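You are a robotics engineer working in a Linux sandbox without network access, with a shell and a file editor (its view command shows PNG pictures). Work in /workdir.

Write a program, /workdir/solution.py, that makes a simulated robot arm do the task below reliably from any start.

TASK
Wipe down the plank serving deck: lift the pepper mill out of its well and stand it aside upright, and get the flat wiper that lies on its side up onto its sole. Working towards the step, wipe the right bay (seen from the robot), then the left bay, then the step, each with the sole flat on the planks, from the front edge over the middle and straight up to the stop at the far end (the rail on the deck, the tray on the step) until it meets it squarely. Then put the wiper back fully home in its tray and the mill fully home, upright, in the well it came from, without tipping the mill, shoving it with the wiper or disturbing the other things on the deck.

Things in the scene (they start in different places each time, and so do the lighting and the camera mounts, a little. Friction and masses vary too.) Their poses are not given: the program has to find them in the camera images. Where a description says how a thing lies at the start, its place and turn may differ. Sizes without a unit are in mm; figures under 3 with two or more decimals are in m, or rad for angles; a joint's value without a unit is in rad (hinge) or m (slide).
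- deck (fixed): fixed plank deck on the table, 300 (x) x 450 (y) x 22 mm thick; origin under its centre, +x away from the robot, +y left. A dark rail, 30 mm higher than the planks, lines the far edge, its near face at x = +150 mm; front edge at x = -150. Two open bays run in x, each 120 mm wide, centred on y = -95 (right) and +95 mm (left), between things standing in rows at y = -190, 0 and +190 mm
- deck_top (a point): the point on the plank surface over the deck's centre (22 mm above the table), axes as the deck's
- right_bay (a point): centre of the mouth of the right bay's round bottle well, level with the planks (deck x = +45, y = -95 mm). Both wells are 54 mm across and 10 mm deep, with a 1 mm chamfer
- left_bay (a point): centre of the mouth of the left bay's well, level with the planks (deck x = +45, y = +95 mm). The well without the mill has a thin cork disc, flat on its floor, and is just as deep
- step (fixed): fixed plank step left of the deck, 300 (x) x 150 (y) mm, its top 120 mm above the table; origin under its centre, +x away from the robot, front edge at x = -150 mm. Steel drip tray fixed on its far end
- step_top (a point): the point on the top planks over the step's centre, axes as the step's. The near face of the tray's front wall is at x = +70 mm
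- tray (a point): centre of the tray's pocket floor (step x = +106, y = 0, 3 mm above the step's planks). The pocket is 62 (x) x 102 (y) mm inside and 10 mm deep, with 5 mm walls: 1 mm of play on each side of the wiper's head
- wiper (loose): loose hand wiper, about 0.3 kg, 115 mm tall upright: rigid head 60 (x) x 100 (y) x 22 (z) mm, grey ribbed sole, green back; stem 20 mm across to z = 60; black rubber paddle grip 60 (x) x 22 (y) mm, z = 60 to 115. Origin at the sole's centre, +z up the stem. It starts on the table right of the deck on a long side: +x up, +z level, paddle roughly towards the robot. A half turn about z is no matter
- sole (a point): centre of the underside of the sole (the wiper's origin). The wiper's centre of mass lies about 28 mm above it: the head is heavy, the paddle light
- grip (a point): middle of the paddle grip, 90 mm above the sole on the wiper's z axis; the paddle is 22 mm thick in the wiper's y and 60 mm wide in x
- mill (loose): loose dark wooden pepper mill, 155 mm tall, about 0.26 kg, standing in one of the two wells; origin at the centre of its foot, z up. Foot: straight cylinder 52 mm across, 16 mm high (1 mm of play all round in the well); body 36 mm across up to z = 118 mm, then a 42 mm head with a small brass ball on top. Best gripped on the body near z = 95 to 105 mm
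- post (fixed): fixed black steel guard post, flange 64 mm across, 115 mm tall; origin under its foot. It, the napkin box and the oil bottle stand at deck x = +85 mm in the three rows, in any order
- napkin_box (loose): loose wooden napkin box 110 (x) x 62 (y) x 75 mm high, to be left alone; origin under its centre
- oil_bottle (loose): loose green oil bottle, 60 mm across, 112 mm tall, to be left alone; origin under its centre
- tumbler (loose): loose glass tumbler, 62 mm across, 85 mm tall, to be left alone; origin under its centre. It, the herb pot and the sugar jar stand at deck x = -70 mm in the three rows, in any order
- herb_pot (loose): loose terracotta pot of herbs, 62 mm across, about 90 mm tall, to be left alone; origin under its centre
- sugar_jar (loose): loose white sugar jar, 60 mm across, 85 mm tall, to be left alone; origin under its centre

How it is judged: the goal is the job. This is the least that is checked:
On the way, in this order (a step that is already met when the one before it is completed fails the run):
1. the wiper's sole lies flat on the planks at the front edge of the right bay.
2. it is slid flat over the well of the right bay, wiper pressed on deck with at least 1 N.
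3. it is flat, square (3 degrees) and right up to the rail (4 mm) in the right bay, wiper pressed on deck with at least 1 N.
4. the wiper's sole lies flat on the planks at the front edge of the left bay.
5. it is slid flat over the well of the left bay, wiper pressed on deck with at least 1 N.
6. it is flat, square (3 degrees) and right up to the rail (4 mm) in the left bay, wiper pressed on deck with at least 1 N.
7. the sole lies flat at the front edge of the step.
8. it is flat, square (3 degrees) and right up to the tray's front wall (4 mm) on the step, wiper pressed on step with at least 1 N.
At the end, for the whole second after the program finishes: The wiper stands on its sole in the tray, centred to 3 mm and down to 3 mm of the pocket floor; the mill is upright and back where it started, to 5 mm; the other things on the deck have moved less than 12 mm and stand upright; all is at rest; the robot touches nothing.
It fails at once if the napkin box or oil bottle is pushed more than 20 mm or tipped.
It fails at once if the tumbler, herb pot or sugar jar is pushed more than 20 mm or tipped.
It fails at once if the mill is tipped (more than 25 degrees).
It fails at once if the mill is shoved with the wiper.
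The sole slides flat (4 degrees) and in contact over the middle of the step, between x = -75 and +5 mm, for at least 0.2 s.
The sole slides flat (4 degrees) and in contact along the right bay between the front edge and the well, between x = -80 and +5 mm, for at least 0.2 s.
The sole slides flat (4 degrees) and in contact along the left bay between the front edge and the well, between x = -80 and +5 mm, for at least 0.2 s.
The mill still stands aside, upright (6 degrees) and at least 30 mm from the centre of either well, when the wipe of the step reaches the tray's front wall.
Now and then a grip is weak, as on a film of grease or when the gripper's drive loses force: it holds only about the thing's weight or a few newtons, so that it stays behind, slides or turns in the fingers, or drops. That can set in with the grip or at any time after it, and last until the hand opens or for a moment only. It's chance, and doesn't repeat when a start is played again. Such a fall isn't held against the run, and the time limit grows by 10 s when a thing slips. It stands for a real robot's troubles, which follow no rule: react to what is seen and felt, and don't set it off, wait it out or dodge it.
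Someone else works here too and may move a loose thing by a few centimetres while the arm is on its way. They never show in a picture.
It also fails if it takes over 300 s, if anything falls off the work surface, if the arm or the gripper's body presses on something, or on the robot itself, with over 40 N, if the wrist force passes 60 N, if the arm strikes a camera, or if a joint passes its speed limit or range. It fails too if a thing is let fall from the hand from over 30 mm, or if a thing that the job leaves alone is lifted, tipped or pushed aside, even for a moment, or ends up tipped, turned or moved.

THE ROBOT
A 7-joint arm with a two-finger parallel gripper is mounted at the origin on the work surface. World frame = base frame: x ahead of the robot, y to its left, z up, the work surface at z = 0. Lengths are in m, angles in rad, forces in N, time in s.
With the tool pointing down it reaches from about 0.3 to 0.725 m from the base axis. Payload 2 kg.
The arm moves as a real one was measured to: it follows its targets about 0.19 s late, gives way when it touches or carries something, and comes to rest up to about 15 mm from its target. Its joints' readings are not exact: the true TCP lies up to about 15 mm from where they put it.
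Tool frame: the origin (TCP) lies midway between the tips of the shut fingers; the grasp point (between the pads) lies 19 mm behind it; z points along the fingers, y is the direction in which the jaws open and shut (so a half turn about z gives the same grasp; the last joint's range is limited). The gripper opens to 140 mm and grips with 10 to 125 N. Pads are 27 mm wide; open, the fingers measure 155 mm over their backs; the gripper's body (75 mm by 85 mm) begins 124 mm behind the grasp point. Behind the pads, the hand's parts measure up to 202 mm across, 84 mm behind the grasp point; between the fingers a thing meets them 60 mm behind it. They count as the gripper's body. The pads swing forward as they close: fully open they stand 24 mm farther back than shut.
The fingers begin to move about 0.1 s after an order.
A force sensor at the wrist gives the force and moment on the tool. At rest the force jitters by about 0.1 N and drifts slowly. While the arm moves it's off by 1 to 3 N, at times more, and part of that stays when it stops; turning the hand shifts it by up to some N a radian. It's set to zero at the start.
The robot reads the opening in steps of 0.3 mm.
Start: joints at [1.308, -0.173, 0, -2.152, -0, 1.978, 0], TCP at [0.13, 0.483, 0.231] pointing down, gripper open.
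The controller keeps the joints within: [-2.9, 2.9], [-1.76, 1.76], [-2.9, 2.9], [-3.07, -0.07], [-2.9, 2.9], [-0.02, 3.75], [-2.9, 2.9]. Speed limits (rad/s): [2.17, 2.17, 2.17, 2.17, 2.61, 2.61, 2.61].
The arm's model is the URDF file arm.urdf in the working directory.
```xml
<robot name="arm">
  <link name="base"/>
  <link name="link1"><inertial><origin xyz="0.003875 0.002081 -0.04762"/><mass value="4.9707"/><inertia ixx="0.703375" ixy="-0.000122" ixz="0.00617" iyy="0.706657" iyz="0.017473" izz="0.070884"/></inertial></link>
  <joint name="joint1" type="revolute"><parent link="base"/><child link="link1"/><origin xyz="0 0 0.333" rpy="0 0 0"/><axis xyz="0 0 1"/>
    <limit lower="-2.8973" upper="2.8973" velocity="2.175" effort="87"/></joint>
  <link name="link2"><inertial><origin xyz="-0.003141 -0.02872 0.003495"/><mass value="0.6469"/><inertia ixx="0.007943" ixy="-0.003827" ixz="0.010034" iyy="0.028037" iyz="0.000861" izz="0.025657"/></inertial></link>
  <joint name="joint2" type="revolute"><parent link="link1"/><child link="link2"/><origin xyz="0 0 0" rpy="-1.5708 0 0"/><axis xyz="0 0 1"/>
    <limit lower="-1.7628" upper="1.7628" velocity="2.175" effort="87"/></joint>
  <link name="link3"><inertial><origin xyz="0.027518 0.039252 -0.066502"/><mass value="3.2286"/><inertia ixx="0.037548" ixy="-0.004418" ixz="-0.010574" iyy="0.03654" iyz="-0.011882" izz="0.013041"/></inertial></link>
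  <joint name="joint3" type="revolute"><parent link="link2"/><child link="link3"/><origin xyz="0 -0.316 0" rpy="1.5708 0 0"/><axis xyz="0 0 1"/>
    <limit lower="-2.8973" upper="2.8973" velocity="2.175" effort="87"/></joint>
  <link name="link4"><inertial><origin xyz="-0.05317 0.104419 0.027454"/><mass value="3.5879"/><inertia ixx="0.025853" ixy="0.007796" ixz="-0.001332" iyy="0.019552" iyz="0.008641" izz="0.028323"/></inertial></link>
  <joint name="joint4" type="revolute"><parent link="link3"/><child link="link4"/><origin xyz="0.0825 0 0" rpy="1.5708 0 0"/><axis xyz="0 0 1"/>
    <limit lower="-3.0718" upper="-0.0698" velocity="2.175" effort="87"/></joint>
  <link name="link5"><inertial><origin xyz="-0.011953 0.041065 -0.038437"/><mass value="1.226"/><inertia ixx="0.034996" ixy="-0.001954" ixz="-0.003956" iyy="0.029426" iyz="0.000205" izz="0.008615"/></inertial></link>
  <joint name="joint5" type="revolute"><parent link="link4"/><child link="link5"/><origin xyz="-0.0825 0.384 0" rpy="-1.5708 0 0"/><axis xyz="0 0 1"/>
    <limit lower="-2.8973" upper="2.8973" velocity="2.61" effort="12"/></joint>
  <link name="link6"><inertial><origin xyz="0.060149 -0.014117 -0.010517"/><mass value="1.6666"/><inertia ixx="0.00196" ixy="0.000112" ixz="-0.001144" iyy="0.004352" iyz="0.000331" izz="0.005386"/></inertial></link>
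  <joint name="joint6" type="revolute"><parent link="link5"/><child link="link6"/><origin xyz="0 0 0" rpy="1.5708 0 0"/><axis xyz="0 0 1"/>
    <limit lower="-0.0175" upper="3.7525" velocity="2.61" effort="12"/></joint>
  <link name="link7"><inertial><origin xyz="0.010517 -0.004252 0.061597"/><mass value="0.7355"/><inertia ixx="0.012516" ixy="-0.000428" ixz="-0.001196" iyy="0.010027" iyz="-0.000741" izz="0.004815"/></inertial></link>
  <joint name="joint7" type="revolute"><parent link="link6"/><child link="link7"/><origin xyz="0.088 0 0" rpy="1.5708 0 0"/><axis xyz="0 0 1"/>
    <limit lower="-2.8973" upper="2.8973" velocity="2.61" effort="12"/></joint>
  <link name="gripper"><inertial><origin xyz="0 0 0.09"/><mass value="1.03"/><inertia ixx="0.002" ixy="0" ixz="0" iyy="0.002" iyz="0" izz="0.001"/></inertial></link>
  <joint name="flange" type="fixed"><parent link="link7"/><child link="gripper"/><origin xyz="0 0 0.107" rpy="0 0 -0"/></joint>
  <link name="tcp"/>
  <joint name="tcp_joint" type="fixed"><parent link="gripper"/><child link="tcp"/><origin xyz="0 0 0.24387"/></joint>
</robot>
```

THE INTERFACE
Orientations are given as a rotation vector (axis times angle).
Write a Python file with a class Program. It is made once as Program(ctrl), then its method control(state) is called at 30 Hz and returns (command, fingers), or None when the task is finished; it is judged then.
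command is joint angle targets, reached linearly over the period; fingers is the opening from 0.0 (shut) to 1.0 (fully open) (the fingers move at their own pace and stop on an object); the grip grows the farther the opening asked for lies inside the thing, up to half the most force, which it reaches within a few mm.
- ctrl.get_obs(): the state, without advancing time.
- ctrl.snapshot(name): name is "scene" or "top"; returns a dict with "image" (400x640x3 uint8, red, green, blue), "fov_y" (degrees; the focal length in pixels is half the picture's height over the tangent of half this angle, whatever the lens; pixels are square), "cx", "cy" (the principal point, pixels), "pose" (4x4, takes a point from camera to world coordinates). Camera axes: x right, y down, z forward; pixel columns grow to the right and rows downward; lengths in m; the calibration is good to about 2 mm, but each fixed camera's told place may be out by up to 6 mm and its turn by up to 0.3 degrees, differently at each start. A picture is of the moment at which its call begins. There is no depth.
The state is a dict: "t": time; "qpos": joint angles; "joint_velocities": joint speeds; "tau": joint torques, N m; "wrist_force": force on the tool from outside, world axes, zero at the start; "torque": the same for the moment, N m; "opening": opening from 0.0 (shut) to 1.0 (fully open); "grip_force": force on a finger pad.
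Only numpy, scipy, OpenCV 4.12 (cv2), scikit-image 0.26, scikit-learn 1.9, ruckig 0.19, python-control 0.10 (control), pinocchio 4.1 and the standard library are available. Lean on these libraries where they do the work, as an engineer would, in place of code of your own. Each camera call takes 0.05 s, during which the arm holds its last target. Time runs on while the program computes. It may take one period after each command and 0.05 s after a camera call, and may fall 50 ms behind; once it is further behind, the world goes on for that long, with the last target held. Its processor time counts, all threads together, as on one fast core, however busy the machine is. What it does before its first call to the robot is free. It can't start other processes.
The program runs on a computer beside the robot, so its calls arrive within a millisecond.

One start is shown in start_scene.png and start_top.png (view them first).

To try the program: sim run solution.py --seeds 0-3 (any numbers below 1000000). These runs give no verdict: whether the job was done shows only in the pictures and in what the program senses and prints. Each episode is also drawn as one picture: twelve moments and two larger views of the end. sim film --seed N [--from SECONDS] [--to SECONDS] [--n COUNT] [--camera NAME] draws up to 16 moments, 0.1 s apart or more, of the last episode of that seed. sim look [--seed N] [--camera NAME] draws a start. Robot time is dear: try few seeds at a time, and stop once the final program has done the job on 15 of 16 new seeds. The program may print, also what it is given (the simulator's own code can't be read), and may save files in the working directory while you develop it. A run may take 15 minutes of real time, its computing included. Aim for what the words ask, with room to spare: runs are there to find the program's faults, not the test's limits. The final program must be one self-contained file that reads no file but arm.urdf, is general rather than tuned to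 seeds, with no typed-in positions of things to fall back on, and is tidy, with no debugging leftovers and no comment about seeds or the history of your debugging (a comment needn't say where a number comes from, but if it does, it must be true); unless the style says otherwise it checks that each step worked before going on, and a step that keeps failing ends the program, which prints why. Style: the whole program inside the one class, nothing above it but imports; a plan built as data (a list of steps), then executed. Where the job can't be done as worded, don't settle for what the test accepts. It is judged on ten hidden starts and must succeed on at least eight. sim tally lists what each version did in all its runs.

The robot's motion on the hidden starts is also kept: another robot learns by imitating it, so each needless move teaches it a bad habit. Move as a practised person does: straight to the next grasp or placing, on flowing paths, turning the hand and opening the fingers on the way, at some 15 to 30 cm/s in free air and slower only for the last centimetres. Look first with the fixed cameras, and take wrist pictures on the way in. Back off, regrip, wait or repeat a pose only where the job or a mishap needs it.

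View /workdir/start_scene.png

View /workdir/start_top.png

```bash
cd /workdir; ls -la; sim --help; sim run --help; sim look --help; sim film --help; nproc; python -V; cat arm.urdf | head -5
```

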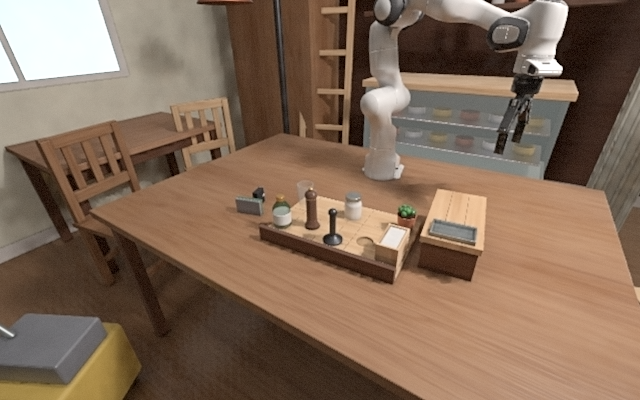

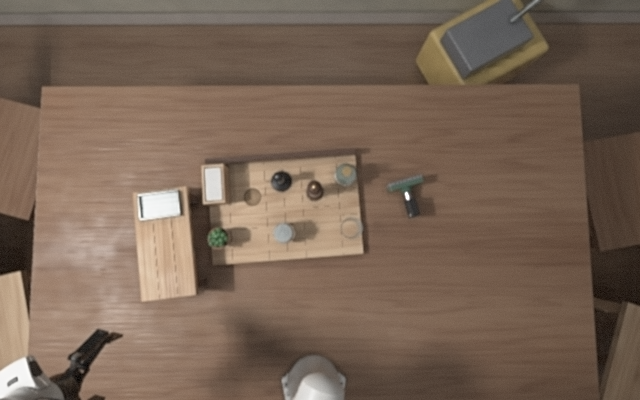

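```text
total 684
drwxr-xr-x  3 agent agent   4096 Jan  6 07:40 .
drwxr-xr-x 23 root  root    4096 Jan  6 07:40 ..
-rw-r--r--  1 agent agent   3564 Jan  1  1970 arm.urdf
drwxr-xr-x  2 agent agent   4096 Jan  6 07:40 pics
-rw-r--r--  1 agent agent 361169 Jan  1  1970 start_scene.png
-rw-r--r--  1 agent agent 318076 Jan  1  1970 start_top.png
usage: sim [-h] {run,look,film,tally} ...

positional arguments:
  {run,look,film,tally}

options:
  -h, --help            show this help message and exit
usage: sim run [-h] [--seeds SEEDS] [--film] program

positional arguments:
  program

options:
  -h, --help     show this help message and exit
  --seeds SEEDS
  --film
usage: sim look [-h] [--seed SEED] [--camera CAMERA]

options:
  -h, --help       show this help message and exit
  --seed SEED
  --camera CAMERA
usage: sim film [-h] [--seed SEED] [--from START] [--to STOP] [--n N]
                [--camera CAMERA]

options:
  -h, --help       show this help message and exit
  --seed SEED
  --from START
  --to STOP
  --n N
  --camera CAMERA
4
Python 3.13.15
<robot name="arm">
  <link name="base"/>
  <link name="link1"><inertial><origin xyz="0.003875 0.002081 -0.04762"/><mass value="4.9707"/><inertia ixx="0.703375" ixy="-0.000122" ixz="0.00617" iyy="0.706657" iyz="0.017473" izz="0.070884"/></inertial></link>
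  <joint name="joint1" type="revolute"><parent link="base"/><child link="link1"/><origin xyz="0 0 0.333" rpy="0 0 0"/><axis xyz="0 0 1"/>
    <limit lower="-2.8973" upper="2.8973" velocity="2.175" effort="87"/></joint>
```

```bash
cd /workdir; ls pics; python -c "
import cv2
a=cv2.imread('start_top.png');b=cv2.imread('start_scene.png')
cv2.imwrite('/tmp/a.png',cv2.resize(a[130:320,120:450],None,fx=4,fy=4,interpolation=cv2.INTER_CUBIC))
cv2.imwrite('/tmp/b.png',cv2.resize(b[160:300,220:510],None,fx=5,fy=5,interpolation=cv2.INTER_CUBIC))
"; sim look --seed 1; sim look --seed 2 --camera top; sim tally; ls pics
```

View /tmp/a.png

View /tmp/b.png

```text
picture: /workdir/pics/look_1.png
picture: /workdir/pics/look_2.png
no runs yet
look_1.png
look_2.png
```

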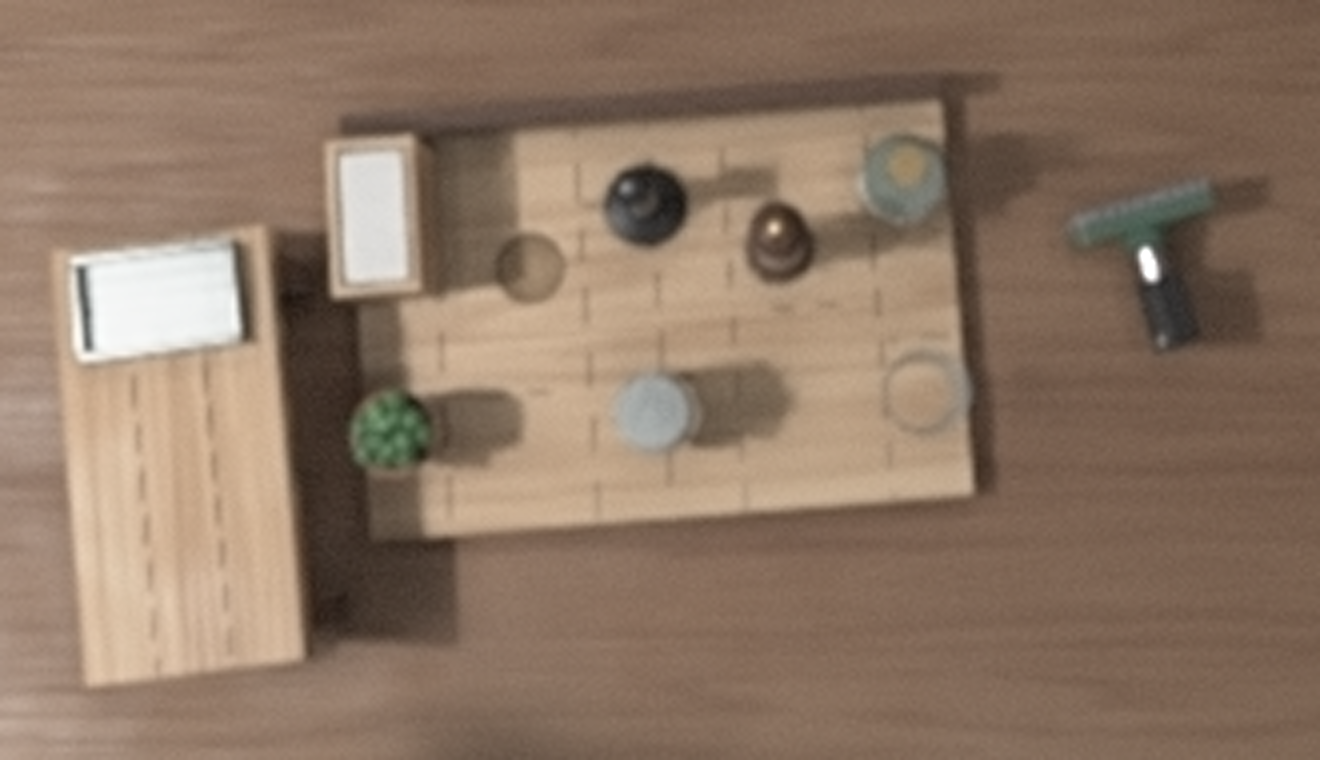

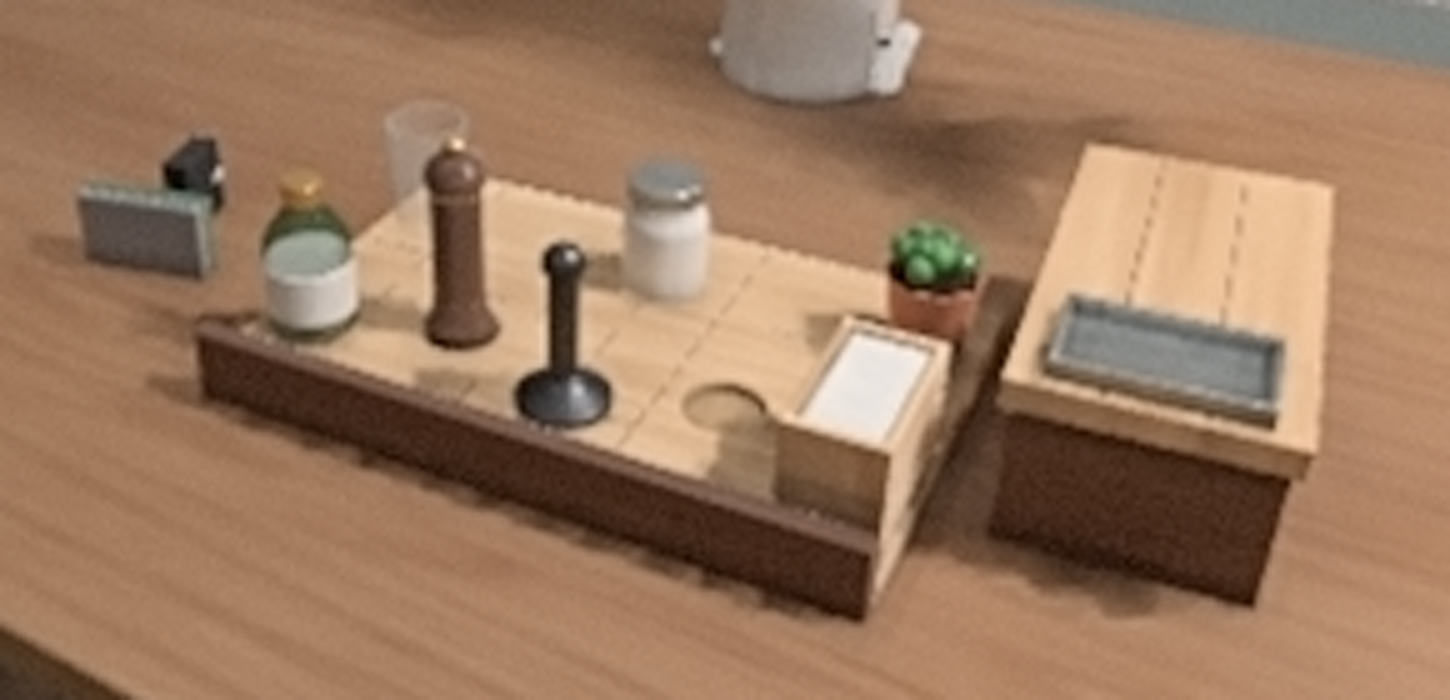

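```bash
cd /workdir; mkdir -p dev/data; cat > dev/grab.py <<'E'
import numpy as np, pickle, os, time
class Program:
    def __init__(s, ctrl):
        s.c=ctrl
    def control(s, st):
        d={'st':st}
        for n in ('top','scene'):
            d[n]=s.c.snapshot(n)
            d[n+'2']=s.c.snapshot(n)
        k=len(os.listdir('dev/data'))
        pickle.dump(d,open(f'dev/data/g{time.time():.3f}.pkl','wb'))
        print(st); print({k:v for k,v in d['top'].items() if k!='image'}); print({k:v for k,v in d['scene'].items() if k!='image'})
        return None
E
time sim run dev/grab.py --seeds 0-1; ls dev/data pics
```

View /workdir/pics/look_1.png

```text
seed 0: ran (1.5 s)
  peaks (forces smoothed over 0.04 s; joint_speed as a share of its limit): {'wrist_N': 0.03, 'joint_speed': 0.0}
  printed:
    {'t': 0.0, 'qpos': array([ 1.30799589e+00, -1.72935355e-01,  7.93274715e-06, -2.15162247e+00,
           -1.55443227e-07,  1.97831630e+00,  7.91990158e-06]), 'joint_velocities': array([-0.0006843 , -0.00013409, -0.00055624, -0.00029418,  0.0001731 ,
            0.00106382,  0.00027524]), 'tau': array([-6.00526729e-03, -2.57010910e+01, -1.87225886e-01,  2.38617861e+01,
            6.46353153e-01,  2.53113785e+00,  2.12204136e-03]), 'wrist_force': array([0., 0., 0.]), 'torque': array([-0.00367131, -0.00237474, -0.00552223]), 'grip_force': 0.0, 'opening': 1.0005357142857143}
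    {'fov_y': 52.78681632638974, 'cx': 324.4140619893982, 'cy': 200.179109983892, 'pose': array([[-0.00735218, -0.99707053,  0.07613351,  0.42448619],
           [-0.99997076,  0.00717066, -0.00265722, -0.02586236],
           [ 0.0021035 , -0.07615082, -0.99709409,  1.23458862],
           [ 0.        ,  0.        ,  0.        ,  1.        ]])}
    {'fov_y': 66.3066581028903, 'cx': 317.88537570635793, 'cy': 201.9969983225585, 'pose': array([[-0.5701611 ,  0.40207799, -0.71641441,  1.25354211],
           [ 0.82148935,  0.28801549, -0.49214056,  0.50609301],
           [ 0.00845956, -0.86912621, -0.49451801,  0.61150164],
           [ 0.        ,  0.        ,  0.        ,  1.        ]])}
seed 1: ran (1.5 s)
  peaks (forces smoothed over 0.04 s; joint_speed as a share of its limit): {'wrist_N': 0.03, 'joint_speed': 0.0}
  printed:
    {'t': 0.0, 'qpos': array([ 1.30800084e+00, -1.72930820e-01,  1.03127732e-06, -2.15162740e+00,
            1.24251747e-06,  1.97832939e+00, -1.86166170e-06]), 'joint_velocities': array([-0.00057712,  0.00013809,  0.00084205,  0.00033986,  0.0002651 ,
            0.00050751,  0.00048521]), 'tau': array([-5.14320391e-03, -2.56946764e+01, -1.84142168e-01,  2.38694219e+01,
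            6.52067171e-01,  2.53360149e+00,  2.02160644e-03]), 'wrist_force': array([0., 0., 0.]), 'torque': array([ 0.0054494 , -0.01246797,  0.00368878]), 'grip_force': 0.0, 'opening': 1.0005357142857143}
    {'fov_y': 52.78681632638974, 'cx': 324.4140619893982, 'cy': 200.179109983892, 'pose': array([[-2.01302338e-02, -9.96098351e-01,  8.59235022e-02,
             4.06980168e-01],
           [-9.99794330e-01,  2.02675117e-02,  7.25545182e-04,
            -1.52898091e-02],
           [-2.46416994e-03, -8.58912249e-02, -9.96301473e-01,
             1.25564802e+00],
           [ 0.00000000e+00,  0.00000000e+00,  0.00000000e+00,
             1.00000000e+00]])}
    {'fov_y': 66.3066581028903, 'cx': 317.88537570635793, 'cy': 201.9969983225585, 'pose': array([[-0.54618835,  0.39676242, -0.73773835,  1.25633553],
           [ 0.83762813,  0.26665971, -0.47673024,  0.48467924],
           [ 0.00757645, -0.87833489, -0.47798579,  0.57312707],
           [ 0.        ,  0.        ,  0.        ,  1.        ]])}
2 run
dev/data:
g1799221328.629.pkl
g1799221329.137.pkl

pics:
look_1.png
look_2.png

real	0m3.195s
user	0m0.025s
sys	0m0.004s
```

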